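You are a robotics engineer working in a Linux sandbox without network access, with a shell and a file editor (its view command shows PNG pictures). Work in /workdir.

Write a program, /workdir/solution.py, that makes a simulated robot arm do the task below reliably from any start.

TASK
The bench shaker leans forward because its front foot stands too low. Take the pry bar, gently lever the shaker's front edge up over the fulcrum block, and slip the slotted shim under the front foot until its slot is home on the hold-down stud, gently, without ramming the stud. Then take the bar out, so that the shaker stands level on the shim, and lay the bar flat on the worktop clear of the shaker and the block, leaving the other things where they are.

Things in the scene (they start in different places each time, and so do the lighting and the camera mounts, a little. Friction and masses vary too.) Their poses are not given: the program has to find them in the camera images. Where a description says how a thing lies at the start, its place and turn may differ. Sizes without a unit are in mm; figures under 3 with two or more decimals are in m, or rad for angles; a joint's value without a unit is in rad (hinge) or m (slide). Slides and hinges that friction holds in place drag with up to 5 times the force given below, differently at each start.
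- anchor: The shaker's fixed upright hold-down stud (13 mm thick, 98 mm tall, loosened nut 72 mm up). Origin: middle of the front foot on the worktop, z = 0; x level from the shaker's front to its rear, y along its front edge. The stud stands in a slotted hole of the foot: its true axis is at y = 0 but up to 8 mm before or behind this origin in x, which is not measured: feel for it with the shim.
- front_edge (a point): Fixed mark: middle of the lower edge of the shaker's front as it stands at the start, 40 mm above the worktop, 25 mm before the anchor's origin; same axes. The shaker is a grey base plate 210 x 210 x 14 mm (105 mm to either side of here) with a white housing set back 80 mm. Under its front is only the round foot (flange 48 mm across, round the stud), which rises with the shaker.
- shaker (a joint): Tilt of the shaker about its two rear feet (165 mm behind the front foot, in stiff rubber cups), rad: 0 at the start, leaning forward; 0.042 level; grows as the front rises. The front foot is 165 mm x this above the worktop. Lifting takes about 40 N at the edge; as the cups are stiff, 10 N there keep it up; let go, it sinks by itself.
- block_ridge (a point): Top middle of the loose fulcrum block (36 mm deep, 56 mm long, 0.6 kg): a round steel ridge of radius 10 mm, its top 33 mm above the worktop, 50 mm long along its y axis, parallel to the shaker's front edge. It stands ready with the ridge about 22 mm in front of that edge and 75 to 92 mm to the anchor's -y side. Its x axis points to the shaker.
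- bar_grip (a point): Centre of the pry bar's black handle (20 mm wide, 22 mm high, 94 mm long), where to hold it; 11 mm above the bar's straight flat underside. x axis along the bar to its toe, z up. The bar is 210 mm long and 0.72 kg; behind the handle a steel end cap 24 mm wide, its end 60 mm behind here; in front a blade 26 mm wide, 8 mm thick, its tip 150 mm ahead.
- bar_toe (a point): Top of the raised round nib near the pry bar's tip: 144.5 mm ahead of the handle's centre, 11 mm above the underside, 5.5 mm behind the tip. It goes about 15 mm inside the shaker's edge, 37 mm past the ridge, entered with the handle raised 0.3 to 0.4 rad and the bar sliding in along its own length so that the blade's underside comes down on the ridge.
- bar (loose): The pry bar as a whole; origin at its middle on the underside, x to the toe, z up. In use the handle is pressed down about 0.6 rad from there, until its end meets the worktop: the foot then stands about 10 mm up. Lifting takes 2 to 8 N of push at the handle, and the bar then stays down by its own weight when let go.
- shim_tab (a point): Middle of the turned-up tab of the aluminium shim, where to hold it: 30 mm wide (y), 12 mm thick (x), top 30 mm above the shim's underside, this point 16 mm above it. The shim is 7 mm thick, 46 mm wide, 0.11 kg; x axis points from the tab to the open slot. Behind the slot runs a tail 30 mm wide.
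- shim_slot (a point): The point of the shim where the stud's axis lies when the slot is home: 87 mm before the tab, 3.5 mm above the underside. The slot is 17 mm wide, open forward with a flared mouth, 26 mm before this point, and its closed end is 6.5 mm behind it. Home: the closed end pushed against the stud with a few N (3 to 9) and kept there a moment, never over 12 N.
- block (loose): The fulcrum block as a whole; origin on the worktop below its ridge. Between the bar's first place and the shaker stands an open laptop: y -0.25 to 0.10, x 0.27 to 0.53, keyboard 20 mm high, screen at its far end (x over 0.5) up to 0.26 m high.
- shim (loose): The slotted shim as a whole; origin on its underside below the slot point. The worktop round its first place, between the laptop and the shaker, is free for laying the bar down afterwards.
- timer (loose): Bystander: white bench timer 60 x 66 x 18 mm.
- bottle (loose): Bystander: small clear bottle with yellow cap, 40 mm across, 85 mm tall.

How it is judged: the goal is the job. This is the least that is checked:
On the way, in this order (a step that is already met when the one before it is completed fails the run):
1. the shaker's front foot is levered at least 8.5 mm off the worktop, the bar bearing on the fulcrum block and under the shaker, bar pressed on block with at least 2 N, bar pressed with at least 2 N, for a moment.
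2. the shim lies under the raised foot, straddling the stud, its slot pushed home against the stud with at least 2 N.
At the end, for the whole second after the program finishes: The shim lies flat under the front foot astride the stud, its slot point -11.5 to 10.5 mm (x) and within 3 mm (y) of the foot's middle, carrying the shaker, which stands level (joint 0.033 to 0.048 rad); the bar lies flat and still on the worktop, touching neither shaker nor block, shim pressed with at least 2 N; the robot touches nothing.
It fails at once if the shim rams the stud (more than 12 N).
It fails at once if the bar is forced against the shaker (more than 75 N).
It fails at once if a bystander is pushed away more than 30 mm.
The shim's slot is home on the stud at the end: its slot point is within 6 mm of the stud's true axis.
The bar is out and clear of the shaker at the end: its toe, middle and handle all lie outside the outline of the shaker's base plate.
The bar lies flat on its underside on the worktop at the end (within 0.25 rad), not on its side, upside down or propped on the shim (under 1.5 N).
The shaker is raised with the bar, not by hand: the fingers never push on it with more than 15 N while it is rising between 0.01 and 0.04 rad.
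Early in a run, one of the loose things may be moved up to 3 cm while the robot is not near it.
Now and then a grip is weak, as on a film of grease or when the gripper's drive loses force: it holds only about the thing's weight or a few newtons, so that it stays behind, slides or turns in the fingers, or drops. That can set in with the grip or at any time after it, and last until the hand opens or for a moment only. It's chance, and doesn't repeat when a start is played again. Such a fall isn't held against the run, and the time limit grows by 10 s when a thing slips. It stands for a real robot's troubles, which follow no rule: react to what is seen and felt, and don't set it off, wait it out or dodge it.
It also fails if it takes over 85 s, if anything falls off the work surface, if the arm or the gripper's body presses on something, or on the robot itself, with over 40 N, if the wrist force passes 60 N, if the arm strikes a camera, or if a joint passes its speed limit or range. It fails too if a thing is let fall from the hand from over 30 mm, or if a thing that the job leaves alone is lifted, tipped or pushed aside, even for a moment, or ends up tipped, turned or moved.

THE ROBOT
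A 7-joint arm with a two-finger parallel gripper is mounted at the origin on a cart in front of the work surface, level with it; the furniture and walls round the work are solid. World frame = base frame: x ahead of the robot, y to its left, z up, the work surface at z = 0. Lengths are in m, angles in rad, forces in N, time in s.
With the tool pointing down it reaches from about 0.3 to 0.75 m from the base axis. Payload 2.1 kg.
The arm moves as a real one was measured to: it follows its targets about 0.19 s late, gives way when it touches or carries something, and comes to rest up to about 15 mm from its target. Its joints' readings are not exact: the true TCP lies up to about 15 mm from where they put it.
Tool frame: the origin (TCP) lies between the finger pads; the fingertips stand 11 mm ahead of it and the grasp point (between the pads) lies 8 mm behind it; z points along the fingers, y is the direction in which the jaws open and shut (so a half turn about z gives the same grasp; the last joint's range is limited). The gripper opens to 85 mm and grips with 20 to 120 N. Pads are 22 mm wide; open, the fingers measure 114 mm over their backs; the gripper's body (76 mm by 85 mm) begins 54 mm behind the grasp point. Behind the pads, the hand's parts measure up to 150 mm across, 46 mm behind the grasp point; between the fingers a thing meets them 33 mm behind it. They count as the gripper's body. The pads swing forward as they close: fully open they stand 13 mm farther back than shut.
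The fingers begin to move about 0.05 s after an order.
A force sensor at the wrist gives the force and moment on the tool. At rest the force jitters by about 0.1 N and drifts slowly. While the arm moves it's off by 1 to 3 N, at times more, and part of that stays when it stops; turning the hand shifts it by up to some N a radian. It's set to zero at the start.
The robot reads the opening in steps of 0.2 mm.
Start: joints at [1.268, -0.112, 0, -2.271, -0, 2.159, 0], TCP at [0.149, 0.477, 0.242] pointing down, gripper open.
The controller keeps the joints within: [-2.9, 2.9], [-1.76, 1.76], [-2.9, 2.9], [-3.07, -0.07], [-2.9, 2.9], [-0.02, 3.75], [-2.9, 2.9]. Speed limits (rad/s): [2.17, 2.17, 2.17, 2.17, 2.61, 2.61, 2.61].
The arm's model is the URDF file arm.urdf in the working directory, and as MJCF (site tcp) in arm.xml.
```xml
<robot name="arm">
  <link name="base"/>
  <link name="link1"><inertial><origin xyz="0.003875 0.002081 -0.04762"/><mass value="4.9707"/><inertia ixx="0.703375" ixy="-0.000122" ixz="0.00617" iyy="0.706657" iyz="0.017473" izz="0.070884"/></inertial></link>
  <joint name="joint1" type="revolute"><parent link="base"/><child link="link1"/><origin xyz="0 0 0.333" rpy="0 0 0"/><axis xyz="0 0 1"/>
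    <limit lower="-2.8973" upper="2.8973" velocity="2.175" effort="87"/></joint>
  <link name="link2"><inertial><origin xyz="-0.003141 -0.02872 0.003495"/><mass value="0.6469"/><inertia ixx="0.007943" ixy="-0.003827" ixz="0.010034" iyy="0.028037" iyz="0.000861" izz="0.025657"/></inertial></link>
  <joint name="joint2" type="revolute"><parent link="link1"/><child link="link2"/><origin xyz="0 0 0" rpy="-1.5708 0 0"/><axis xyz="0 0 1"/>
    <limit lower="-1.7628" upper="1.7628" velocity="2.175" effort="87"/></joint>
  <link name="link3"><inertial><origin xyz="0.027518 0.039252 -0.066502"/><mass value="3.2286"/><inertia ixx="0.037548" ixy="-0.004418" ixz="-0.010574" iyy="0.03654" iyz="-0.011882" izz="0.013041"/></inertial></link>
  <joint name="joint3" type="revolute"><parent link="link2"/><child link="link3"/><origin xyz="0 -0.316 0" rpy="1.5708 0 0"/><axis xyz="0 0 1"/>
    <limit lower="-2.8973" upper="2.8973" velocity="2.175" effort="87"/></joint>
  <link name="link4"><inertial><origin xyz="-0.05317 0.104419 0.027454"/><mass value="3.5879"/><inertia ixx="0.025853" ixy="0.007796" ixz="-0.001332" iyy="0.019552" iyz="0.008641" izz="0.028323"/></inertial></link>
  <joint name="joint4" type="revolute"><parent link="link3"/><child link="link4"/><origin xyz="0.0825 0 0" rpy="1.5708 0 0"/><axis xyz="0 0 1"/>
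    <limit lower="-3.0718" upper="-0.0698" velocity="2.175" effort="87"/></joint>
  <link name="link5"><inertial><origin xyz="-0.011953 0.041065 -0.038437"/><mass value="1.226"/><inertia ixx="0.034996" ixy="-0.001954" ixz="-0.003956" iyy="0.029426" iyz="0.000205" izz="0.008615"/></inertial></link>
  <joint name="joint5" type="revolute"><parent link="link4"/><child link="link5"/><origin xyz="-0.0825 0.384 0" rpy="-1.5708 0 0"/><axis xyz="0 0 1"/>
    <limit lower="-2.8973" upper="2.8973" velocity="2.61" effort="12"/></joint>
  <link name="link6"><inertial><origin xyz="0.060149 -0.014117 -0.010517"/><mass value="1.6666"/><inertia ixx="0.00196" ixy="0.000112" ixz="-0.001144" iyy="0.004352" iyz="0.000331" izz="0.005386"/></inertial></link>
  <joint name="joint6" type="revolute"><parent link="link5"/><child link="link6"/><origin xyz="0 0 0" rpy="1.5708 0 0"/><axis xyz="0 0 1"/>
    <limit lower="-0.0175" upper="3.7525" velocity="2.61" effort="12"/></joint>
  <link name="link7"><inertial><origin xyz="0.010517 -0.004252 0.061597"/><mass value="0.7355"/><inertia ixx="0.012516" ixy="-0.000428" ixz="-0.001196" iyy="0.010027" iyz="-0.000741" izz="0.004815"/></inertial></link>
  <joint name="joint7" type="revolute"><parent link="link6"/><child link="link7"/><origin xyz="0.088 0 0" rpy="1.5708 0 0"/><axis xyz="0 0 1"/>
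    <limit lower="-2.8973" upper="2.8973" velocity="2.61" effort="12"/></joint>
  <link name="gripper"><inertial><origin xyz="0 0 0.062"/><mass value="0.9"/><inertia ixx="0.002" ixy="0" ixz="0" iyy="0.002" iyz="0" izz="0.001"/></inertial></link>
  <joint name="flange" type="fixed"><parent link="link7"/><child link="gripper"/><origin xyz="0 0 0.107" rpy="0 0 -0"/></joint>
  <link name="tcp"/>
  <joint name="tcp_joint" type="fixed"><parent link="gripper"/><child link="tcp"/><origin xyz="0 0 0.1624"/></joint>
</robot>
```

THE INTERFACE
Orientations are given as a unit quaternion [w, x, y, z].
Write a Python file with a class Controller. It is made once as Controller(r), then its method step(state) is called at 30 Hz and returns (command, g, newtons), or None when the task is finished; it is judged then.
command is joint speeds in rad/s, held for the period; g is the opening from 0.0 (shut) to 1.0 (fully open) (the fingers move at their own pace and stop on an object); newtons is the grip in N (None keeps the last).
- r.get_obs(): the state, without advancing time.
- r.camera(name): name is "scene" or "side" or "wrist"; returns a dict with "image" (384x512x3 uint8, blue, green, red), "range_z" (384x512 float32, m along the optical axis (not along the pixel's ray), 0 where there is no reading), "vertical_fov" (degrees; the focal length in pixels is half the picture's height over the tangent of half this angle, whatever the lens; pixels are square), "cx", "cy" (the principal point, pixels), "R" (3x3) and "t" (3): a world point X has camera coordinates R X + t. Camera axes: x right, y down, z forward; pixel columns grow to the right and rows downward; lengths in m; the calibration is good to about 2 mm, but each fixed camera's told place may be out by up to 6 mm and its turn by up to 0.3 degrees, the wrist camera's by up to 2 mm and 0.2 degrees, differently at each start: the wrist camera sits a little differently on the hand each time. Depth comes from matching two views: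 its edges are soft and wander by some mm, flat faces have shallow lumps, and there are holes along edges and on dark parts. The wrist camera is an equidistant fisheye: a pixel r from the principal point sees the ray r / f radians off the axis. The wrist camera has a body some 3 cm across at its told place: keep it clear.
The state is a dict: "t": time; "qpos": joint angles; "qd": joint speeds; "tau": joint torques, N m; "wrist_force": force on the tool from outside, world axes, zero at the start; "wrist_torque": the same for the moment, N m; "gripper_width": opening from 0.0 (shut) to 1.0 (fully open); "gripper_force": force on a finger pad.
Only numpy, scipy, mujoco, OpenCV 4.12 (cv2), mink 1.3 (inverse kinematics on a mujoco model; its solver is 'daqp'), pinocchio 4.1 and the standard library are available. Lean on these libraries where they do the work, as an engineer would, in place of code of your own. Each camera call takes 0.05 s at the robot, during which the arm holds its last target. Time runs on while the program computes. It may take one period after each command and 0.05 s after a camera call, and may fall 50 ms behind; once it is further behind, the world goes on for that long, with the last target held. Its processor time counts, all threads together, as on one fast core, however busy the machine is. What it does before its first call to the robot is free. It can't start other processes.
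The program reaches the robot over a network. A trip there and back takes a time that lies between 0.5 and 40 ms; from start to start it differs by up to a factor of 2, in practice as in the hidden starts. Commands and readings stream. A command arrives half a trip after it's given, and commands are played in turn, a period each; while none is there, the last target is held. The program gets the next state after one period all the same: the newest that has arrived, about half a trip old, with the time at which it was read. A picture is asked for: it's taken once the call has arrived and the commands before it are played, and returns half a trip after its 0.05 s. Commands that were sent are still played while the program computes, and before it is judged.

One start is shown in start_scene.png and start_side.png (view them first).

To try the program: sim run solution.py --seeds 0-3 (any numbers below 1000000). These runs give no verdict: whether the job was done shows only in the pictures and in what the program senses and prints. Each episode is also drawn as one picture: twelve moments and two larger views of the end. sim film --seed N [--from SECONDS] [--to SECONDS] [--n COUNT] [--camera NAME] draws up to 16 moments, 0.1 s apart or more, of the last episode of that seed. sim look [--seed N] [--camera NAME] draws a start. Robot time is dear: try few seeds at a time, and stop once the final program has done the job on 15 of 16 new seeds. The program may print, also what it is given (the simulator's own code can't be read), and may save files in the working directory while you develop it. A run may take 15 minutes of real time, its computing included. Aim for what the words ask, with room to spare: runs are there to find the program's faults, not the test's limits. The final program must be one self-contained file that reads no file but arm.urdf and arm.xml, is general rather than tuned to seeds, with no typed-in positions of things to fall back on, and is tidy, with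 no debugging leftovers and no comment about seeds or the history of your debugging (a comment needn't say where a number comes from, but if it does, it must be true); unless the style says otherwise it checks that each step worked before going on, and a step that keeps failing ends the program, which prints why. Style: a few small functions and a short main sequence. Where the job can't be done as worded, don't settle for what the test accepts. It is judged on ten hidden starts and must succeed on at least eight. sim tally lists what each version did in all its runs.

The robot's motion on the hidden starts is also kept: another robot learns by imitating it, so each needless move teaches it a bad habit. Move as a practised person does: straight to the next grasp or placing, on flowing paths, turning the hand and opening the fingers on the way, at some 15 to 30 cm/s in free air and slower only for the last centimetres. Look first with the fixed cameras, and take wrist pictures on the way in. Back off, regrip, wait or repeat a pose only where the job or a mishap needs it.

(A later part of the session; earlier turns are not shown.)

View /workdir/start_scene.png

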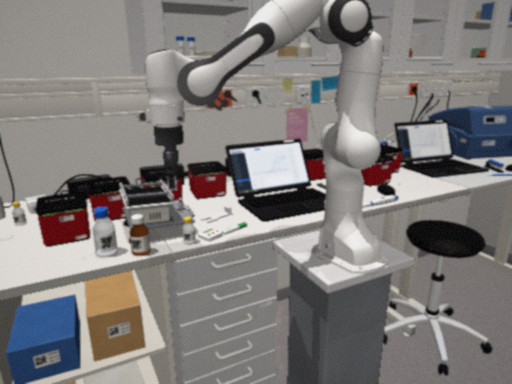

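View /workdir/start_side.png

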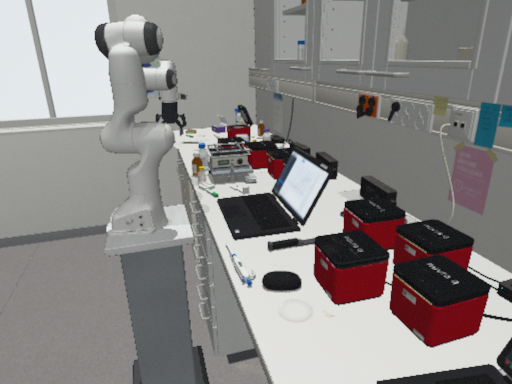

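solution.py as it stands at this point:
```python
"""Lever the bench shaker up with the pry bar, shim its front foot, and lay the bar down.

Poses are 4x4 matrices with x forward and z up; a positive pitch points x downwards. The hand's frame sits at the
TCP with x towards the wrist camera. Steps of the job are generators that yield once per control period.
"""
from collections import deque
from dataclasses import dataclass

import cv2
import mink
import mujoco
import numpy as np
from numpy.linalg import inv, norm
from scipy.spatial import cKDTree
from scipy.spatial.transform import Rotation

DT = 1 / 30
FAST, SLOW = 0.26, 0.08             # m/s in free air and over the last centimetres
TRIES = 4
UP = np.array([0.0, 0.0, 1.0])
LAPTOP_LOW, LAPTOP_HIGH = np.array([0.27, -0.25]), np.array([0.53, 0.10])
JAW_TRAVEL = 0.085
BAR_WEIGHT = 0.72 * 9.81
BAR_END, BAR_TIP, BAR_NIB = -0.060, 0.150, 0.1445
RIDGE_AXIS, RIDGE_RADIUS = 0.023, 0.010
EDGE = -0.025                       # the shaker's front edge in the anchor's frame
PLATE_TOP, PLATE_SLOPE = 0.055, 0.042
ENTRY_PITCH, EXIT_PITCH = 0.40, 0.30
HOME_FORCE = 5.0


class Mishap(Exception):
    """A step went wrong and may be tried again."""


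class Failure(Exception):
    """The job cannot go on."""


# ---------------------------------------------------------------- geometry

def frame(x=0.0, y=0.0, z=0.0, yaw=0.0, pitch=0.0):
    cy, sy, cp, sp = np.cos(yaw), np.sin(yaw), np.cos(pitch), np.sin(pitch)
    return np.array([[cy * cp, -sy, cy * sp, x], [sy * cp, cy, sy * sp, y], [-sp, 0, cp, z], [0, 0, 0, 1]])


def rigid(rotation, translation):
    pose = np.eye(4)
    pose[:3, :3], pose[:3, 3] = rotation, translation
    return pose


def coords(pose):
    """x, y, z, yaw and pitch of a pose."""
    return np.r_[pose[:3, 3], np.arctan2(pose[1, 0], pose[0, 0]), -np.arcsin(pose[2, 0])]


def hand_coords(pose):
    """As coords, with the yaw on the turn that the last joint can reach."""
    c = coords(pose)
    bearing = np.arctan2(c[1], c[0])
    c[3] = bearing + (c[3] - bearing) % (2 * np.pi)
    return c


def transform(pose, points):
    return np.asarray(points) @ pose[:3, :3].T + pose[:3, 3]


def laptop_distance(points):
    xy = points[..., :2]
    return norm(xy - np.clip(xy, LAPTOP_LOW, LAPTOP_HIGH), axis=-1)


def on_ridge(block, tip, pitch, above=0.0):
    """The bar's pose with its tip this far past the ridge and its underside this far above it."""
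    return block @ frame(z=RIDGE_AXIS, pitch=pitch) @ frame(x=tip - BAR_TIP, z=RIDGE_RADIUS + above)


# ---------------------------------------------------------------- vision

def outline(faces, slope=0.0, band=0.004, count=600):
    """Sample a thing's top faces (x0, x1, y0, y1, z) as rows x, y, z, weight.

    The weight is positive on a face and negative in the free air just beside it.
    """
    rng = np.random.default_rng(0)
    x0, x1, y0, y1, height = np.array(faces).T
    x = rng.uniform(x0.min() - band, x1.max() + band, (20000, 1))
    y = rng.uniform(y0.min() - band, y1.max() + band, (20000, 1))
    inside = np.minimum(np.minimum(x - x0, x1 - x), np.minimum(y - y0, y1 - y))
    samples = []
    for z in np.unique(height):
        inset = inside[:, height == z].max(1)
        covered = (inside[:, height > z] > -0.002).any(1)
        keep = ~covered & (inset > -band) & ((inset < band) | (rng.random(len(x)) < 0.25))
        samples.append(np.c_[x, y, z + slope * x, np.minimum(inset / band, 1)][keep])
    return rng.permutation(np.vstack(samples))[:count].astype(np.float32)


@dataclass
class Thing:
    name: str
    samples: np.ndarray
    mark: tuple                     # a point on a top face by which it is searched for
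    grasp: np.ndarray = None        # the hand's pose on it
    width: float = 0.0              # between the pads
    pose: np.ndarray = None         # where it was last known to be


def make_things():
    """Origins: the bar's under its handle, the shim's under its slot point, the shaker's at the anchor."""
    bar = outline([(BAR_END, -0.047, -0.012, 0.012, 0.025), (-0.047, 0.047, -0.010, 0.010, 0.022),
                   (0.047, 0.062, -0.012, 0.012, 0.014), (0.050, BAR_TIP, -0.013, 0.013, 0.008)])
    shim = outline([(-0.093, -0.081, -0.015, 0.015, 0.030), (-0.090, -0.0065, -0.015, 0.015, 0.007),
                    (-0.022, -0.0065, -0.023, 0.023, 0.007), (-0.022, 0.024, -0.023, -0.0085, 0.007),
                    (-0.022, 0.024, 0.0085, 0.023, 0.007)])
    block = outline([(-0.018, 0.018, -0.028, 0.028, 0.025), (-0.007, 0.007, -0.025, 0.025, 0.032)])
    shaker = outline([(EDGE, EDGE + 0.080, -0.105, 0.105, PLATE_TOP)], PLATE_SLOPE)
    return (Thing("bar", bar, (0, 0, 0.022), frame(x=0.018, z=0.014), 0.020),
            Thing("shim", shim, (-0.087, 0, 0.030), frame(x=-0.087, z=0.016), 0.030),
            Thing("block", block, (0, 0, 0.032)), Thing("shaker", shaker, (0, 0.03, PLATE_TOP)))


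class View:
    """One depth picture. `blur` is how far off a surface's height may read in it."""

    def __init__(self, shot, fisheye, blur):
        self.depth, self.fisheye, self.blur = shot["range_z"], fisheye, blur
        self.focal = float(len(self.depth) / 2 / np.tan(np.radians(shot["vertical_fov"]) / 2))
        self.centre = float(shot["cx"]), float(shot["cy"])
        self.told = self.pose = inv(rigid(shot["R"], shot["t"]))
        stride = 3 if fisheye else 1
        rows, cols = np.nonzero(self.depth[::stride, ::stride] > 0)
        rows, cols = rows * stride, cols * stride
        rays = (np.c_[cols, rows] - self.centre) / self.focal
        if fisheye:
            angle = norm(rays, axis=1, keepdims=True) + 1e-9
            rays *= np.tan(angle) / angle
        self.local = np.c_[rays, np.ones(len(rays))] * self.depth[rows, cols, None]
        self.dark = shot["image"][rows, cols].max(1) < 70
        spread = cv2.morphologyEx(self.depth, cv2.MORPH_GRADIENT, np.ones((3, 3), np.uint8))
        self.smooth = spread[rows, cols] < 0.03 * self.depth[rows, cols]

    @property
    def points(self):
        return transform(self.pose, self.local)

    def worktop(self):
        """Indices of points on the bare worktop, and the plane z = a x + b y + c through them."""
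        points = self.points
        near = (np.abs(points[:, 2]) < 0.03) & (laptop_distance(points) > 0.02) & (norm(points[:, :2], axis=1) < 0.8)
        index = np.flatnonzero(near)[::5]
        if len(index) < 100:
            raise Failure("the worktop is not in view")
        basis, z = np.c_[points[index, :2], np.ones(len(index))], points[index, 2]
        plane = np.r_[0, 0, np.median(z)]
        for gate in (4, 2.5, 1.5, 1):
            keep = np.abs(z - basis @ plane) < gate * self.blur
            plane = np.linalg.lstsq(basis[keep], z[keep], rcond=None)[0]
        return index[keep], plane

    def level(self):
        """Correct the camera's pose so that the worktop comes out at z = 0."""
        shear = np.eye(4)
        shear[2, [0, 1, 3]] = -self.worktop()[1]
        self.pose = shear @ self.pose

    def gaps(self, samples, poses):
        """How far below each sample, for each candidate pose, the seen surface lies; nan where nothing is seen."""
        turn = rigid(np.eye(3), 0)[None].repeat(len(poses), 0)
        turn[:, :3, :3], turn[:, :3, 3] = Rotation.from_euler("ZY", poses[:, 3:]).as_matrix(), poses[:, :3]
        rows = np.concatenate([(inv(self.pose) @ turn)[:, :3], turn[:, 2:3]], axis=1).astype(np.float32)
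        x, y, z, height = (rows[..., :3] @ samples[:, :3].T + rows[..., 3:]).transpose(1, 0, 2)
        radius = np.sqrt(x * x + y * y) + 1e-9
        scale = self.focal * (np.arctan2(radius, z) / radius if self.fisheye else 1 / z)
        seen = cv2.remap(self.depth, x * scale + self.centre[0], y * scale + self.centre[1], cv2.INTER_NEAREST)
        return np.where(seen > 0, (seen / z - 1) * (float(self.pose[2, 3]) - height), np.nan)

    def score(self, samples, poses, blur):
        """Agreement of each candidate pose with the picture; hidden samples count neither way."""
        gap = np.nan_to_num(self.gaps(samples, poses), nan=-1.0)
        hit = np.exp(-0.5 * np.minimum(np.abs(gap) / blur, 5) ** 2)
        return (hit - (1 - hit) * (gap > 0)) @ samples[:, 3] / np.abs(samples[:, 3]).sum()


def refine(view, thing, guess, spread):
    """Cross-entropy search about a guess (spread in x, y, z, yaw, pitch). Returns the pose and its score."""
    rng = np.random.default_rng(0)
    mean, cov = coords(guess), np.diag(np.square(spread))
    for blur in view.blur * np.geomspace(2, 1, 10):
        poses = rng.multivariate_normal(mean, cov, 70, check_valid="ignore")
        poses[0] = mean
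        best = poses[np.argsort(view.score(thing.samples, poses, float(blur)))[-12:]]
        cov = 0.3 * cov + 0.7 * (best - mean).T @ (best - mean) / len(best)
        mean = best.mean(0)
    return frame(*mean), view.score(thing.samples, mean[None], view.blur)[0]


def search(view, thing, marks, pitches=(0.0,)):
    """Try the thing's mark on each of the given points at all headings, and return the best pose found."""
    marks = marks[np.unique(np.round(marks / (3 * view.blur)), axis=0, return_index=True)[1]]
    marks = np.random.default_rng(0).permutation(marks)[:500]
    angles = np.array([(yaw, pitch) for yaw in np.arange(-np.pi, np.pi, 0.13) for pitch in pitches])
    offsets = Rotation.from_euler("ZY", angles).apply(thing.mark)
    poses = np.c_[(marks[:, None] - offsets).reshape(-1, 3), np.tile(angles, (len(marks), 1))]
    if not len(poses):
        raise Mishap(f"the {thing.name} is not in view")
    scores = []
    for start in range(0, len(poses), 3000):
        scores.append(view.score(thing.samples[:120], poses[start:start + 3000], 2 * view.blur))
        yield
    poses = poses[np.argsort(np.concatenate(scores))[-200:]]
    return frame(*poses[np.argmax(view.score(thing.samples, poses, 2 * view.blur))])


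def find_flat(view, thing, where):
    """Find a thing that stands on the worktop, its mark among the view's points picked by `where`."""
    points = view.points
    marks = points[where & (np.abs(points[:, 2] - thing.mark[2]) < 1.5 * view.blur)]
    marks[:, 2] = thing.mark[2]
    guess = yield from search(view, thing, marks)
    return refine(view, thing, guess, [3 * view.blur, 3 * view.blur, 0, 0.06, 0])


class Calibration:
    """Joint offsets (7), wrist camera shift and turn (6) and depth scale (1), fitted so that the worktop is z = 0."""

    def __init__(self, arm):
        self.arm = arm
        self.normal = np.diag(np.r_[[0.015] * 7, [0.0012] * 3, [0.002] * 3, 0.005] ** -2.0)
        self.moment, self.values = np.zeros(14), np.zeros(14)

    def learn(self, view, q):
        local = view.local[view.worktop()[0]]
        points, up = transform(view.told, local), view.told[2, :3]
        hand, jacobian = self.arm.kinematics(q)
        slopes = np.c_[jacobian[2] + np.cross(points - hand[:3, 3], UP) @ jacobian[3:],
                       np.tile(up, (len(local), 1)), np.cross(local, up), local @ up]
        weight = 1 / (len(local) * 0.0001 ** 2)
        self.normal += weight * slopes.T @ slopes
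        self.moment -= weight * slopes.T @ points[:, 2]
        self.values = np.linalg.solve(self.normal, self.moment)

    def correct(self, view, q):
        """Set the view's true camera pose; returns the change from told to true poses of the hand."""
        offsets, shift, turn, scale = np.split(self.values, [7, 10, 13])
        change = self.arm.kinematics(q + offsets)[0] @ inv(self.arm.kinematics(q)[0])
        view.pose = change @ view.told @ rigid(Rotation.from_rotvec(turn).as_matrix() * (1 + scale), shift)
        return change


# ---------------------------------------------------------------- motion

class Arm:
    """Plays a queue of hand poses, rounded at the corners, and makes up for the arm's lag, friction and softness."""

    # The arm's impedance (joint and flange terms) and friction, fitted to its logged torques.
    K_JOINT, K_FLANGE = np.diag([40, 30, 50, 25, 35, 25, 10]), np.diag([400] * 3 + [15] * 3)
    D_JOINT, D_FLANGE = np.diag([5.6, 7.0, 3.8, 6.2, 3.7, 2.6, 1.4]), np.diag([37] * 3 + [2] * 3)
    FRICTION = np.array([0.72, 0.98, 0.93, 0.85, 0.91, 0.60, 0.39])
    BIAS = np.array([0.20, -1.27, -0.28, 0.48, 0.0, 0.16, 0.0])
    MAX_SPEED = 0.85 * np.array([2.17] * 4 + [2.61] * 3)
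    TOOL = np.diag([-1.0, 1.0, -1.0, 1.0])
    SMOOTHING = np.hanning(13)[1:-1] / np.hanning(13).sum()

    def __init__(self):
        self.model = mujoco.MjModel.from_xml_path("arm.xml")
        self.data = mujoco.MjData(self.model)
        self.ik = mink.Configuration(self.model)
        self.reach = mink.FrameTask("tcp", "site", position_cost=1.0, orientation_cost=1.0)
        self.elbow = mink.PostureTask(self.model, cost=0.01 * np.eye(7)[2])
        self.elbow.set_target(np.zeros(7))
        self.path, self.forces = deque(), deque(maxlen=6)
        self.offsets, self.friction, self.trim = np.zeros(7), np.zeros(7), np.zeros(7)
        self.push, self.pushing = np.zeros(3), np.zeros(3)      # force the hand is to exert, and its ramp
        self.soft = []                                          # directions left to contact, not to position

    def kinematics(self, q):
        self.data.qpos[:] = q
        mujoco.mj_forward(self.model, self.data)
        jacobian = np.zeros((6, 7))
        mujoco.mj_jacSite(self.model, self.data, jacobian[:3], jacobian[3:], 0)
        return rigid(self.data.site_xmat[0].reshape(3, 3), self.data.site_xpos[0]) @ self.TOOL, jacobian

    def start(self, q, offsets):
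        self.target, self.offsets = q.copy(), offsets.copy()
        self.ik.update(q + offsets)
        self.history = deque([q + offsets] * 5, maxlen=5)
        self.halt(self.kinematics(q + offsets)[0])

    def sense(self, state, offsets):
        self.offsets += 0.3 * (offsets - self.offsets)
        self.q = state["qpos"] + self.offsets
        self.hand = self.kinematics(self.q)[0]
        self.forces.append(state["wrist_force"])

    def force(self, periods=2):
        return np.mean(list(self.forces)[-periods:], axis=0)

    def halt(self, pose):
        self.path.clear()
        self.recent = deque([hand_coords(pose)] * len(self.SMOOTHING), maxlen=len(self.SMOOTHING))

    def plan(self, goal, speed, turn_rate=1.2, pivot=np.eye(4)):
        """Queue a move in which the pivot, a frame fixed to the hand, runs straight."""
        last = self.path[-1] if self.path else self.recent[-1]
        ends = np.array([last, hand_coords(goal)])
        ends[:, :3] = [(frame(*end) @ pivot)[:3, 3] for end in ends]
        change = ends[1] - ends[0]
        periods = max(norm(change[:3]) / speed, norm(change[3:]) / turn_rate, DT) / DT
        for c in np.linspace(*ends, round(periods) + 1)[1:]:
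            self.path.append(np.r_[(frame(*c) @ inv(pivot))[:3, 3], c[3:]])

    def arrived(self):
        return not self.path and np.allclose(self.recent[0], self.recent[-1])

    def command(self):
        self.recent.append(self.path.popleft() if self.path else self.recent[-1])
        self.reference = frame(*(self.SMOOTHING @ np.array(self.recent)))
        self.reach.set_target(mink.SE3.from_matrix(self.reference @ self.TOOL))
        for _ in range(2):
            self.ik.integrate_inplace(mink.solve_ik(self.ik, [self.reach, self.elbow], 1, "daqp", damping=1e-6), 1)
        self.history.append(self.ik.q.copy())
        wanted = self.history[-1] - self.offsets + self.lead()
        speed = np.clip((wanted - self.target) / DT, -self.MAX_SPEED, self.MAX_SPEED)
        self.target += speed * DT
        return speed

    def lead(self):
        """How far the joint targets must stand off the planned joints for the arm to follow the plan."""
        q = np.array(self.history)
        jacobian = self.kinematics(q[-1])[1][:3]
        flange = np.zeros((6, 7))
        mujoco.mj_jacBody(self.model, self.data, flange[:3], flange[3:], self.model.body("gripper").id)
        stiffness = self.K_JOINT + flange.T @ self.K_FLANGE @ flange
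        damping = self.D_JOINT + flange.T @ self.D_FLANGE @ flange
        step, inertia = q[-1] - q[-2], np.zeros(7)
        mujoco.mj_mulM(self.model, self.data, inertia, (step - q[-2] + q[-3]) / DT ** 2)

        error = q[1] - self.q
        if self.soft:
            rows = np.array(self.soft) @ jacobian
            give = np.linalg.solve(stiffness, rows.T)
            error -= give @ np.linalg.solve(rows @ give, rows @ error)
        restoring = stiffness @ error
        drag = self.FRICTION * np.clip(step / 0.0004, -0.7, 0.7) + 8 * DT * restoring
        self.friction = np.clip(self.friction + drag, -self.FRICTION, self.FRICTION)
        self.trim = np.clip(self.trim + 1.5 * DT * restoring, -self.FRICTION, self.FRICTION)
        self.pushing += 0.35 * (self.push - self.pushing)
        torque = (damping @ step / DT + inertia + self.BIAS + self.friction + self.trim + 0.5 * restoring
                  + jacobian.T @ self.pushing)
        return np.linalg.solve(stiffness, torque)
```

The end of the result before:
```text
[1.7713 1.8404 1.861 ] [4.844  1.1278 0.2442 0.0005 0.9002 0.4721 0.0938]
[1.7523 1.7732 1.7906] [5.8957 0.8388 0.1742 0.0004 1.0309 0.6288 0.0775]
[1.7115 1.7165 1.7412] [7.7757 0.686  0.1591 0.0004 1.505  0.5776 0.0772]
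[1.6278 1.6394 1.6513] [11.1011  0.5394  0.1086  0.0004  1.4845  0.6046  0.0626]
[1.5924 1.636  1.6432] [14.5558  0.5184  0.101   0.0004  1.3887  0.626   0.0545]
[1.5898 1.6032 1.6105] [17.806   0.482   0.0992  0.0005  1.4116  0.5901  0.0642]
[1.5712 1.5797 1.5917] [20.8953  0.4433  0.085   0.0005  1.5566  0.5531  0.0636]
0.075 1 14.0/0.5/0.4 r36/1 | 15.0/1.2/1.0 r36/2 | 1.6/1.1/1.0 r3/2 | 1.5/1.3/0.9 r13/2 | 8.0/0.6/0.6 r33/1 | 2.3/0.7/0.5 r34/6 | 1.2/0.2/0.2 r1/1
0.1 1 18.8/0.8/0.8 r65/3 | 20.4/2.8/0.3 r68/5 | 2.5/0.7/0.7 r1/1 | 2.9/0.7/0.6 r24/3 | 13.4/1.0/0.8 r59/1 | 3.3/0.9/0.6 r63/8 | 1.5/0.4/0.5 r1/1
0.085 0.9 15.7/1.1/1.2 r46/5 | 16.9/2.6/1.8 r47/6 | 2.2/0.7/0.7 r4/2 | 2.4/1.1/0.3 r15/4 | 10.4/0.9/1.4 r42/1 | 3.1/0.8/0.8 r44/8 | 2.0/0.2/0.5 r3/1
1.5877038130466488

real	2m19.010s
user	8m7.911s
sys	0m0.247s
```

```bash
cd /workdir; python - <<'E'
s=open('solution.py').read()
s=s.replace("error = q[1] - self.q","error = (q[0] + q[1]) / 2 - self.q       # against the plan as it was when the arm's delay began")
s=s.replace("np.clip(step / 0.0004, -0.7, 0.7) + 8 * DT * restoring","np.clip(step / 0.0005, -1.5, 1.5) + 16 * DT * restoring")
s=s.replace("self.trim = np.clip(self.trim + 1.5 * DT * restoring, -self.FRICTION, self.FRICTION)","self.trim += 0.6 * DT * restoring / (1 + norm(step) / DT / 0.07)\n        self.trim = np.clip(self.trim, -self.FRICTION, self.FRICTION)")
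s=s.replace("""torque = (damping @ step / DT + inertia + self.BIAS + self.friction + self.trim + 0.5 * restoring
                  + jacobian.T @ self.pushing)""","torque = damping @ step / DT + inertia + self.BIAS + self.friction + self.trim + jacobian.T @ self.pushing")
a=s.index("def search(");b=s.index("class Calibration")
s=s[:a]+'''def search(view, thing, marks, yaws, pitches=(0.0,)):
    """Try the thing's mark on each of the given points at each heading, and return the best pose found."""
    if not len(marks):
        raise Mishap(f"the {thing.name} is not in view")
    marks = marks[np.unique(np.round(marks / (3 * view.blur)), axis=0, return_index=True)[1]]
    marks = np.random.default_rng(0).permutation(marks)[:600]
    angles = np.array([(yaw, pitch) for yaw in yaws for pitch in pitches])
    offsets = Rotation.from_euler("ZY", angles).apply(thing.mark)
    poses = np.c_[(marks[:, None] - offsets).reshape(-1, 3), np.tile(angles, (len(marks), 1))]
    scores = []
    for start in range(0, len(poses), 3000):
        scores.append(view.score(thing.samples[:120], poses[start:start + 3000], 2 * view.blur))
        yield
    poses = poses[np.argsort(np.concatenate(scores))[-200:]]
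    return frame(*poses[np.argmax(view.score(thing.samples, poses, 2 * view.blur))])


def find_flat(view, thing, where, yaws, least=0.3):
    """Find a thing that stands on the worktop, its mark among the view's points picked by `where`."""
    marks = view.points[where & (np.abs(view.points[:, 2] - thing.mark[2]) < 1.5 * view.blur)]
    marks[:, 2] = thing.mark[2]
    guess = yield from search(view, thing, marks, yaws)
    thing.pose = refine(view, thing, guess, [3 * view.blur, 3 * view.blur, 0, 0.06, 0], least)


def find_anywhere(view, thing, radius):
    """Find a loose thing round its last known place, be it flat, propped up or on top of something."""
    try:
        thing.pose = refine(view, thing, thing.pose, [0.005, 0.004, 0.002, 0.04, 0.03], 0.5)
    except Mishap:
        near = view.smooth & view.within(radius, transform(thing.pose, thing.mark)) & (view.points[:, 2] < 0.1)
        marks = view.points[near & (view.points[:, 2] > thing.mark[2] - 0.004) & (view.dark == thing.dark)]
        guess = yield from search(view, thing, marks, headings(0, np.pi), (-0.2, 0.0, 0.15))
        thing.pose = refine(view, thing, guess, [0.006, 0.006, 0.003, 0.06, 0.06], 0.4)


def find_stud(view, anchor):
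    """The anchor's frame moved onto the stud's axis, as far as its top shows it."""
    points = transform(inv(anchor), view.points[view.within(0.02, anchor[:3, 3])])
    top = points[np.abs(points[:, 2] - STUD_TOP) < 0.004]
    if len(top) < 5:
        raise Failure("the stud is not in view")
    return anchor @ frame(x=top[:, 0].mean(), y=top[:, 1].mean() / 2)


def foot_height(view, anchor):
    """How high the front foot stands, going by the top of the base plate."""
    x, y, z = transform(inv(anchor), view.points[view.smooth]).T
    plate = (x > EDGE + 0.006) & (x < 0.04) & (np.abs(y) > 0.025) & (np.abs(y) < 0.1) & (z > 0.045) & (z < 0.08)
    if plate.sum() < 20:
        raise Mishap("the shaker's base plate is not in view")
    return np.median(((z - PLATE_TOP - PLATE_SLOPE * x) * REAR_FEET / (REAR_FEET - x))[plate])


def free_place(view, stud, shim):
    """The pose across the shaker's front, near the shim's first place, in which the bar has most room."""
    points = view.points[view.smooth & (view.points[:, 2] > 0.005) & (view.points[:, 2] < 0.12)]
    x, y, _ = transform(inv(shim), points).T
    points = points[(x < -0.105) | (x > 0.035) | (np.abs(y) > 0.032)][::3]
    shim_home = transform(stud, [(x, y, 0) for x in np.linspace(-0.095, 0, 10) for y in (-0.018, 0.018)])
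    obstacles = cKDTree(np.r_[points, shim_home][:, :2])
    grid = np.mgrid[-0.22:-0.1:0.008, -0.09:0.03:0.01, 1.2:1.8:0.1].reshape(3, -1).T
    poses = np.array([stud @ frame(x, y, 0, yaw) for x, y, yaw in grid])
    along = np.linspace(BAR_END, BAR_TIP, 8)
    axis = poses[:, None, :2, 3] + along[:, None] * poses[:, None, :2, 0]
    room = np.minimum(obstacles.query(axis, distance_upper_bound=0.08)[0], laptop_distance(axis) - 0.012)
    room = (room - np.where(np.abs(along) < 0.045, 0.035, 0.015)).min(1)
    if room.max() < 0:
        raise Failure("there is no room to lay the bar down")
    return poses[np.argmax(np.minimum(room, 0.025) - 0.004 * grid[:, 2] - 0.05 * np.abs(grid[:, 1] + 0.045))]


'''+s[b:]
s=s.replace('''def refine(view, thing, guess, spread):
    """Cross-entropy search about a guess (spread in x, y, z, yaw, pitch). Returns the pose and its score."""''','''def refine(view, thing, guess, spread, least):
    """Cross-entropy search about a guess (spread in x, y, z, yaw, pitch) for a pose that scores at least `least`."""''')
s=s.replace('''    return frame(*mean), view.score(thing.samples, mean[None], view.blur)[0]
''','''    if view.score(thing.samples, mean[None], view.blur)[0] < least:
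        raise Mishap(f"the {thing.name} is not seen where it should be")
    return frame(*mean)
''')
s=s.replace('''    @property
    def points(self):
        return transform(self.pose, self.local)
''','''        self.place(self.told)

    def place(self, pose):
        self.pose, self.points = pose, transform(pose, self.local)

    def within(self, radius, point):
        return norm(self.points[:, :2] - point[:2], axis=1) < radius
''').replace("self.depth[rows, cols]\n\n        self.place","self.depth[rows, cols]\n        self.place")
s=s.replace("self.told = self.pose = inv","self.told = inv").replace("self.pose = shear @ self.pose","self.place(shear @ self.pose)")
s=s.replace("view.pose = change @ view.told @ rigid(Rotation.from_rotvec(turn).as_matrix() * (1 + scale), shift)","view.place(change @ view.told @ rigid(Rotation.from_rotvec(turn).as_matrix() * (1 + scale), shift))")
s=s.replace("def learn(self, view, q):","def learn(self, view):").replace("self.arm.kinematics(q)\n        slopes","self.arm.kinematics(view.joints)\n        slopes")
s=s.replace('''    def correct(self, view, q):
        """Set the view's true camera pose; returns the change from told to true poses of the hand."""''','''    def correct(self, view):
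        """Set the true poses of the camera and the hand at the moment of the view."""''')
s=s.replace("self.arm.kinematics(q + offsets)[0] @ inv(self.arm.kinematics(q)[0])","self.arm.kinematics(view.joints + offsets)[0] @ inv(self.arm.kinematics(view.joints)[0])")
s=s.replace("        return change\n","        view.hand = change @ view.told @ self.camera_to_hand\n")
s=s.replace('''    def __init__(self, arm):
        self.arm = arm
''','''    def __init__(self, arm, view_at_rest):
        self.arm = arm
        self.camera_to_hand = inv(view_at_rest.told) @ arm.kinematics(view_at_rest.joints)[0]
''')
s=s.replace('''    def __init__(self, shot, fisheye, blur):
        self.depth, self.fisheye, self.blur = shot["range_z"], fisheye, blur
''','''    def __init__(self, robot, camera):
        shot = robot.camera(camera)
        self.joints, self.depth, self.fisheye = robot.get_obs()["qpos"], shot["range_z"], camera == "wrist"
        self.blur = 0.002 if self.fisheye else 0.005
''').replace("3 if fisheye","3 if self.fisheye").replace("        if fisheye:","        if self.fisheye:")
s=s.replace("def on_ridge(",'''def headings(middle, half_range):
    return middle + np.arange(-half_range, half_range, 0.13)


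def on_ridge(''')
s=s.replace("PLATE_TOP, PLATE_SLOPE = 0.055, 0.042","PLATE_TOP, PLATE_SLOPE, STUD_TOP, REAR_FEET = 0.055, 0.042, 0.098, 0.165")
s=s.replace('''    pose: np.ndarray = None  ''','''    dark: bool = False              # whether the mark's face is black
    pose: np.ndarray = None  ''').replace("frame(x=0.018, z=0.014), 0.020)","frame(x=0.018, z=0.014), 0.020, dark=True)")
s+='''

# ---------------------------------------------------------------- the job

class Controller:
    def __init__(self, robot):
        self.robot, self.arm = robot, Arm()
        self.bar, self.shim, self.block, self.shaker = make_things()
        self.opening, self.held, self.hold = 1.0, None, None    # hold: the hand's pose on the held thing
        self.state = robot.get_obs()
        first = View(robot, "wrist")
        self.calibration = Calibration(self.arm, first)
        self.calibration.learn(first)
        self.arm.start(self.state["qpos"], self.calibration.values[:7])
        self.job = self.sequence()

    def step(self, state):
        self.state = state
        self.arm.sense(state, self.calibration.values[:7])
        try:
            next(self.job)
        except StopIteration:
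            return None
        except (Failure, Mishap) as reason:
            print(f"Stopped: {reason}")
            return None
        return self.arm.command(), self.opening, GRIP

    def sequence(self):
        yield from self.survey()
        yield from self.attempt(self.raise_shaker)
        yield from self.attempt(self.seat_shim)
        yield from self.attempt(self.lay_bar_down)
        print("Done: the shaker stands level on the shim and the bar is laid down.")

    def attempt(self, step):
        for _ in range(TRIES):
            try:
                return (yield from step())
            except Mishap as reason:
                print(f"{self.state['t']:.1f} s, {step.__name__}: {reason}")
                yield from self.recover()
        raise Failure(f"{step.__name__} went wrong {TRIES} times")

    # ---- the steps

    def survey(self):
        """Find the bar and the shaker roughly from the side, and picture the shaker on the way to the bar."""
        side = View(self.robot, "side")
        side.level()
        in_reach, y = side.within(0.75, np.zeros(2)), side.points[:, 1]
        yield from find_flat(side, self.bar, in_reach & side.dark & (y < LAPTOP_LOW[1] - 0.02), headings(0, 1.5), 0.05)
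        yield from find_flat(side, self.shaker, in_reach & (y > LAPTOP_HIGH[1] + 0.05), headings(np.pi / 2, 0.4), 0.1)
        viewpoint = frame(*self.shaker.pose[:2, 3], 0.22, np.pi / 2) @ frame(x=-0.14)
        self.arm.plan(viewpoint, FAST, turn_rate=1.8)
        self.arm.plan(self.above(self.bar, 0.15), FAST)
        yield from self.run(lambda: self.near(viewpoint, 0.035))
        self.overview, self.stud = self.look(learn=True), None

    def raise_shaker(self):
        yield from self.pick(self.bar, 0.15)
        if not self.toe_is_in():
            yield from self.carry_bar()
            yield from self.enter_toe()
        yield from self.press_handle()
        yield from self.release()
        height = foot_height((yield from self.rise(0.07)), self.shaker.pose)
        print(f"The foot is up {height * 1000:.1f} mm.")
        if height < 0.0088:
            raise Mishap("the foot is not high enough")

    def seat_shim(self):
        yield from self.pick(self.shim, 0.075)
        yield from self.line_up_shim()
        yield from self.push_shim_home()
        yield from self.release()
        yield from find_anywhere((yield from self.rise(0.06)), self.shim, 0.08)
        self.check_shim()

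    def lay_bar_down(self):
        yield from self.pick(self.bar, 0.06)
        if self.toe_is_in():
            yield from self.withdraw_toe()
        yield from self.lower_bar()
        yield from self.release()
        yield from find_anywhere((yield from self.rise(0.10)), self.bar, 0.1)
        _, _, z, _, pitch = coords(self.bar.pose)
        if abs(z) > 0.004 or abs(pitch) > 0.04 or norm((self.bar.pose - self.place)[:2, 3]) > 0.02:
            raise Mishap("the bar does not lie flat in its place")
        yield from self.run()

    # ---- the bar

    def map_site(self):
        """Locate the things at the shaker in the overview, now that the arm is calibrated."""
        view = self.overview
        self.calibration.correct(view)
        around = view.smooth & view.within(0.1, self.shaker.pose[:3, 3])
        yield from find_flat(view, self.shaker, around, headings(np.pi / 2, 0.4))
        anchor = self.shaker.pose
        self.stud = find_stud(view, anchor)
        self.block.pose = anchor @ frame(x=EDGE - 0.022, y=-0.083)
        yield
        yield from self.find_block(view)
        around = view.smooth & view.within(0.13, transform(anchor, (-0.13, 0, 0)))
        yield from find_flat(view, self.shim, around, headings(0, np.pi))
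        yield
        self.place = free_place(view, self.stud, self.shim.pose)

    def find_block(self, view):
        """Locate the block, and from it the fulcrum: the ridge's middle, squared to the shaker and within its width."""
        anchor = self.shaker.pose
        yield from find_flat(view, self.block, view.within(0.05, self.block.pose[:3, 3]),
                             headings(coords(anchor)[3], 0.4))
        x, y, _ = transform(inv(anchor), self.block.pose[:3, 3])
        self.gap, self.fulcrum = EDGE - x, anchor @ frame(x, max(y, -0.086))
        if not (0.012 < self.gap < 0.034 and -0.108 < y < -0.05):
            raise Failure("the block does not stand ready at the shaker's edge")

    def seated(self, pitch):
        """The bar's pose on the ridge with its nib well inside the shaker's edge."""
        nib = self.gap + 0.016 + 0.5 * RIDGE_RADIUS * (ENTRY_PITCH - pitch)
        return on_ridge(self.fulcrum, nib + BAR_TIP - BAR_NIB, pitch)

    def toe_is_in(self):
        if self.stud is None:
            return False
        x, y, z = transform(inv(self.fulcrum) @ self.bar.pose, (BAR_NIB, 0, 0))
        return x > self.gap - 0.004 and abs(y) < 0.03 and z < 0.048

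    def carry_bar(self):
        """Lift the bar and bring it low across the laptop, clear of its screen, to look at the block."""
        arm, hold = self.arm, self.hold
        x, y, z, yaw, _ = coords(self.bar.pose)
        unloaded = arm.force(6)[2]
        arm.push = BAR_WEIGHT * UP
        arm.plan(frame(x, y, max(z + 0.025, 0.045), yaw) @ hold, 0.12)
        lane = LAPTOP_HIGH[0] - 0.11
        if y < LAPTOP_LOW[1]:
            arm.plan(frame(min(x, lane), LAPTOP_LOW[1] - 0.02, 0.055, 1.0) @ hold, FAST)
        if y < 0:
            arm.plan(frame(lane, 0.0, 0.065, 1.45) @ hold, FAST)
        if self.stud is None:
            yield from self.map_site()
        viewpoint = self.fulcrum @ frame(-0.125, 0.03, 0.115, pitch=-0.15)
        arm.plan(viewpoint, FAST)
        arm.plan(on_ridge(self.fulcrum, -0.002, ENTRY_PITCH, 0.014) @ hold, 0.12, turn_rate=0.8)
        yield from self.run(lambda: self.near(viewpoint, 0.015), lambda: self.check_weight(unloaded))
        view = self.look()
        self.check_hold(view)
        yield
        yield from self.find_block(view)

    def enter_toe(self):
        """Set the blade's tip on the ridge and slide it in along its length, under the shaker's edge."""
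        arm = self.arm
        arm.path.clear()
        arm.plan(on_ridge(self.fulcrum, -0.002, ENTRY_PITCH, 0.014) @ self.hold, 0.12, turn_rate=0.8)
        landing = on_ridge(self.fulcrum, 0.009, ENTRY_PITCH)
        arm.plan(landing @ self.hold, 0.03)
        yield from self.run(lambda: self.near(landing @ self.hold, 0.005))
        along, normal, free = landing[:3, 0], landing[:3, 2], arm.force(6)
        arm.soft, arm.push = [normal], arm.push - 2.5 * normal
        arm.plan(self.seated(ENTRY_PITCH) @ self.hold, 0.035)
        if (yield from self.run(lambda: (free - arm.force()) @ along > 7)):
            raise Mishap("the toe met something on its way in")
        self.check_hold(self.look())

    def rock_bar(self, pitch, until=lambda: False):
        """Turn the bar about the ridge to the given pitch, taking up the load that the wrist feels."""
        arm = self.arm
        for angle in np.linspace(coords(self.bar.pose)[4], pitch, 7)[1:]:
            arm.plan(self.seated(angle) @ self.hold, 0.06, turn_rate=0.4)

        def bear_load():
            arm.push = np.clip(-0.8 * (arm.force(3)[2] - self.empty), -14, 8) * UP
        arm.soft = []
        yield from self.run(until, bear_load)

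    def press_handle(self):
        """Press the handle down until its end meets the worktop."""
        pitches = np.linspace(-0.3, 0, 100)
        down = np.interp(0, [transform(self.seated(p), (BAR_END, 0, 0))[2] for p in pitches], pitches)
        yield from self.rock_bar(down - 0.03, lambda: self.arm.force()[2] - self.empty > 24)

    def withdraw_toe(self):
        """Let the shaker down on the shim and draw the bar out along its length."""
        arm = self.arm
        yield from self.rock_bar(EXIT_PITCH, lambda: not arm.path)
        arm.push = BAR_WEIGHT * UP
        arm.plan(on_ridge(self.fulcrum, 0.030, EXIT_PITCH, 0.002) @ self.hold, 0.05)
        out = on_ridge(self.fulcrum, 0.0, EXIT_PITCH, 0.004) @ self.hold
        arm.plan(out, SLOW)
        yield from self.run(lambda: not arm.path)

    def lower_bar(self):
        """Swing the bar round its end, which keeps that off the laptop, and set it down in its place."""
        arm = self.arm
        arm.push = BAR_WEIGHT * UP
        x, y, z, yaw, pitch = arm.recent[-1]
        arm.plan(frame(x, y, max(z + 0.012, 0.085), yaw, pitch / 3), 0.15)
        over = frame(z=0.06) @ self.place @ self.hold
        arm.plan(over, FAST, turn_rate=1.4, pivot=inv(self.hold) @ frame(x=BAR_END))
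        arm.plan(frame(z=0.015) @ self.place @ self.hold, 0.12)
        yield from self.run(lambda: len(arm.path) < 2)
        self.check_hold(self.look())
        arm.plan(frame(z=0.004) @ self.place @ self.hold, SLOW)
        arm.plan(frame(z=-0.001) @ self.place @ self.hold, 0.03)
        yield from self.run()
        arm.soft, arm.push = [UP], -UP
        if not (yield from self.wait(1.0, lambda: arm.force()[2] - self.empty > -BAR_WEIGHT / 2)):
            raise Mishap("the worktop does not take the bar's weight")

    # ---- the shim

    def shim_at(self, slot):
        """The hand's pose for the shim flat and in line with the stud, its slot point this far past it."""
        return self.stud @ frame(x=slot) @ self.hold

    def line_up_shim(self):
        """Slide the shim over the worktop, round the stud if need be, until its mouth faces the stud."""
        arm = self.arm
        arm.soft, arm.push = [UP], -1.5 * UP
        tips = transform(inv(self.stud) @ self.shim.pose, [(0.026, -0.023, 0), (0.026, 0.023, 0)])
        if tips[:, 0].max() > -0.012:
            back = -(tips[:, 0].max() + 0.018) * self.stud[:3, 0]
            arm.plan(frame(*back) @ self.shim.pose @ self.hold, SLOW)
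        arm.plan(self.shim_at(-0.048), SLOW, turn_rate=0.7)
        arm.plan(self.shim_at(-0.042), 0.025)
        yield from self.run(lambda: not arm.path)
        self.check_hold(self.look())

    def push_shim_home(self):
        """Slide the slot onto the stud until it is felt, then keep it pressed there a moment."""
        arm, ahead = self.arm, self.stud[:3, 0]
        arm.plan(self.shim_at(-0.036), 0.02)
        arm.plan(self.shim_at(-0.008), 0.025)
        arm.plan(self.shim_at(0.016), 0.009)
        yield from self.wait(0.2)
        sliding = arm.force(6) @ ahead

        def resistance():
            return sliding - arm.force() @ ahead
        if not (yield from self.run(lambda: resistance() > 3)):
            raise Mishap("the stud was not felt")
        arm.halt(arm.hand)
        arm.soft, pressed = [UP, ahead], 0
        arm.push = arm.push + (3 - sliding + self.empty_force @ ahead) * ahead
        for _ in range(60):
            arm.push = arm.push + 2.5 * DT * (HOME_FORCE - resistance()) * ahead
            pressed += resistance() > HOME_FORCE - 1.2
            if pressed > 18:
                return
            yield
        raise Mishap("the shim could not be kept against the stud")

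    def check_shim(self):
        x, y, _, yaw, _ = coords(inv(self.stud) @ self.shim.pose)
        print(f"The slot point is {x * 1000:.1f} mm past the stud and {y * 1000:.1f} mm aside.")
        if abs(x) > 0.004 or abs(y) > 0.005:
            raise Mishap("the shim is not home")

    # ---- grasping and moving

    def above(self, thing, height):
        return frame(z=height) @ thing.pose @ thing.grasp

    def pick(self, thing, height):
        """Come down on the thing from this height, looking at it on the way, and close the fingers on it."""
        arm, viewpoint = self.arm, self.above(thing, height)
        self.opening = (thing.width + 0.026) / JAW_TRAVEL
        arm.path.clear()
        arm.plan(viewpoint, FAST)
        arm.plan(self.above(thing, 0.6 * height), 0.1)
        yield from self.run(lambda: self.near(viewpoint, 0.015))
        view = self.look(learn=self.stud is None)
        yield
        if self.stud is None:
            yield from find_flat(view, thing, view.smooth & view.dark & view.within(0.1, thing.pose[:3, 3]),
                                 headings(0, np.pi))
        else:
            yield from find_anywhere(view, thing, 0.15)
        grasp = thing.pose @ thing.grasp
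        arm.path.clear()
        arm.plan(grasp @ frame(z=0.03), 0.18)
        arm.plan(grasp, SLOW)
        yield from self.run()
        yield from self.wait(0.5, lambda: self.near(grasp, 0.0015))
        self.empty_force = arm.force(3)
        self.empty = self.empty_force[2]
        self.opening = 0.0
        yield from self.wait(1.0, lambda: self.state["gripper_force"] > 0.5 * GRIP)
        if abs(self.width() - thing.width) > 0.0035:
            raise Mishap(f"the fingers did not close on the {thing.name}")
        self.held, self.hold = thing, thing.grasp
        self.check_hold(self.look(learn=self.stud is None))

    def release(self):
        arm, thing = self.arm, self.held
        arm.halt(arm.hand)
        arm.soft, arm.push, arm.trim, self.held = [], np.zeros(3), np.zeros(7), None
        yield from self.wait(0.15)
        if thing:
            thing.pose = arm.hand @ inv(self.hold)
        width = self.width() + 0.018
        self.opening = (max(width, 0.038) + 0.008) / JAW_TRAVEL
        yield from self.wait(0.6, lambda: self.width() > width - 0.008)

    def rise(self, height):
        """Lift the open hand off a thing, and return the picture taken near the top."""
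        top = frame(z=height) @ self.arm.hand
        self.arm.plan(top, 0.18)
        yield from self.run(lambda: self.near(top, 0.02))
        return self.look()

    def recover(self):
        yield from self.release()
        yield from self.rise(0.06)

    def check_hold(self, view):
        """Measure how the held thing sits in the fingers."""
        thing = self.held
        thing.pose = refine(view, thing, view.hand @ inv(self.hold), [0.003, 0.002, 0.002, 0.015, 0.025], 0.2)
        self.hold = inv(thing.pose) @ view.hand
        moved = coords(inv(thing.grasp) @ self.hold)
        if norm(moved[:3]) > 0.012 or norm(moved[3:]) > 0.12:
            raise Mishap(f"the {thing.name} has shifted in the fingers")

    def check_weight(self, unloaded):
        pass

    def look(self, learn=False):
        view = View(self.robot, "wrist")
        self.calibration.correct(view)
        if learn:
            self.calibration.learn(view)
            self.calibration.correct(view)
        return view

    def width(self):
        return self.state["gripper_width"] * JAW_TRAVEL

    def near(self, pose, distance):
        return norm(self.arm.hand[:3, 3] - pose[:3, 3]) < distance

    def run(self, until=lambda: False, watch=lambda: None):
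        """Let the planned moves play to their end or until the condition holds; returns whether it held."""
        while not until():
            if self.arm.arrived():
                return False
            if norm(self.arm.force()) > 35:
                raise Mishap("the hand met something")
            if self.held and self.width() < self.held.width - 0.005:
                raise Mishap(f"the {self.held.name} slipped out of the fingers")
            watch()
            yield
        return True

    def wait(self, seconds, until=lambda: False):
        for _ in range(round(seconds / DT)):
            if until():
                return True
            yield
        return False
'''
s=s.replace("HOME_FORCE = 5.0","GRIP, HOME_FORCE = 100.0, 5.0")
open('solution.py','w').write(s)
E
cat > devtail.py <<'E'


import pickle, time, traceback
np.set_printoptions(precision=4, suppress=True, linewidth=200)
_refine = refine
_now = [0]
def refine(view, thing, guess, spread, least):
    p = _refine(view, thing, guess, spread, -9)
    sc = view.score(thing.samples, coords(p)[None], view.blur)[0]
    extra = coords(inv(p) @ view.hand) if hasattr(view, 'hand') and norm((inv(p) @ view.hand - (thing.grasp if thing.grasp is not None else 0))[:3, 3]) < .03 else ''
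    if VERBOSE: print('  %.2f %s %s %.2f %s' % (_now[0], thing.name, coords(p), sc, extra))
    if sc < least: raise Mishap(f"the {thing.name} is not seen where it should be ({sc:.2f})")
    return p
class _Rob:
    def __init__(s, r): s.r = r; s.pics = []
    def get_obs(s): return s.r.get_obs()
    def camera(s, n):
        c = s.r.camera(n); s.pics.append(dict(c, obs=s.r.get_obs(), name=n)); return c
_C = Controller
class Controller(_C):
    def __init__(s, r):
        s.log = []; super().__init__(_Rob(r))
    def step(s, st):
        _now[0] = st['t']; t0 = time.process_time()
        try: o = super().step(st)
        except Exception: print(traceback.format_exc()); o = None
        g, names = s.job, []
        while g is not None and getattr(g, 'gi_frame', None): names.append(g.gi_code.co_name); g = g.gi_yieldfrom
        a = s.arm
        s.log.append(dict(st, ph='/'.join(names[2:]), hand=a.hand, ref=getattr(a, 'reference', a.hand), push=a.pushing.copy(), cpu=time.process_time() - t0, cmd=o, hold=s.hold))
        if o is None:
            fn = '/workdir/d/run_%d.pkl' % int(time.time() * 1000); print(fn, 'cal', (s.calibration.values * 1000).round(1))
            if getattr(s, 'stud', None) is not None: print('stud', coords(s.stud), 'gap', getattr(s, 'gap', 0), 'place', coords(getattr(s, 'place', np.eye(4))))
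            pickle.dump((s.log, s.robot.pics, {k: getattr(s, k, None) for k in ('stud', 'fulcrum', 'place')}), open(fn, 'wb'))
        return o
E
cat > dev.sh <<'E'
#!/bin/bash
(cat solution.py; echo "VERBOSE=${V:-1}"; cat devtail.py; [ -n "$X" ] && cat $X) > dev.py
sim run dev.py --seeds $1
E
cat > lg.py <<'E'
import sys,pickle,glob,numpy as np
from solution import coords
np.set_printoptions(precision=1,suppress=True,linewidth=220,floatmode='fixed')
f=sorted(glob.glob('d/run_*'))[-1] if sys.argv[1]=='last' else glob.glob('d/run_*%s*'%sys.argv[1])[0]
log,pics,_=pickle.load(open(f,'rb'))
t0,t1,n=float(sys.argv[2]),float(sys.argv[3]),int(sys.argv[4])
for i,l in list(enumerate(log))[::n]:
    if t0<=l['t']<=t1:
        h=coords(l['hand']);e=h-(coords(log[max(i-3,0)]['ref'])+coords(log[max(i-4,0)]['ref']))/2
        print('%.2f'%l['t'],'%.1f %.1f %.1f %.3f %.3f'%(*h[:3]*1000,*h[3:]),'e',e*1000,'F',l['wrist_force'],'M',l['wrist_torque']*10,'P',l['push'],'w%.1f g%.0f'%(l['gripper_width']*85,l['gripper_force']),l['ph'].split('/',1)[-1])
E
chmod +x dev.sh; ./dev.sh 0
```

```text
seed 0: ran (22.75 s)
  peaks (forces smoothed over 0.04 s; joint_speed as a share of its limit): {'wrist_N': 42.0, 'joint_speed': 0.61}
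  printed:
      0.15 bar [ 0.4055 -0.4187  0.      0.3145  0.    ] 0.25 
      0.18 shaker [0.4109 0.3608 0.     1.2658 0.    ] 0.45 
      4.65 bar [ 0.4475 -0.3896  0.      0.3223  0.    ] 0.77 
      6.18 bar [ 0.4498 -0.3906 -0.0005  0.3204 -0.0022] 0.56 [0.0171 0.0007 0.0158 0.0018 0.0014]
      6.28 shaker [0.4155 0.3444 0.     1.5372 0.    ] 0.65 
      6.34 block [ 0.4903  0.2973 -0.      1.5267  0.    ] 0.64 
      6.38 shim [0.3594 0.2603 0.     2.071  0.    ] 0.83 
    6.7 s, raise_shaker: the bar slipped out of the fingers
      8.34 bar [ 0.4605 -0.3929  0.0434  0.3302  0.0418] -0.14 
      8.54 bar [ 0.4512 -0.3922 -0.0009  0.3251 -0.0043] 0.79 
      10.68 bar [ 0.4509 -0.3922 -0.0006  0.3191 -0.0059] 0.56 [0.0182 0.0006 0.0131 0.0058 0.0019]
    11.8 s, raise_shaker: the hand met something
      13.38 bar [ 0.4591 -0.3231  0.064   0.6465  0.0412] -0.08 
      14.04 bar [ 0.4012 -0.2862 -0.0009  0.1155 -0.0062] 0.79 
      16.27 bar [ 0.4004 -0.2804 -0.0006  0.1078 -0.0024] 0.57 [ 0.0203  0.0018  0.0229  0.0164 -0.0025]
    18.0 s, raise_shaker: the bar slipped out of the fingers
      19.61 bar [ 0.4236 -0.1873  0.0673  1.1382  0.037 ] -0.04 
      20.61 bar [ 0.4551 -0.2414 -0.0028  3.1061 -0.0997] 0.25 
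    20.6 s, raise_shaker: the bar is not seen where it should be (0.25)
    Stopped: raise_shaker went wrong 4 times
    /workdir/d/run_1799224914572.pkl cal [  0.    5.5   2.3 -15.   25.6   3.7  -1.   -0.2   0.   -0.6  -0.5   0.9   0.3   2.2]
    stud [ 0.4146  0.3496  0.      1.5372 -0.    ] gap 0.019626442982377056 place [ 0.489   0.183   0.      2.8372 -0.    ]
seed 0 drawn, picture: /workdir/pics/film_8_0.png
1 run
```

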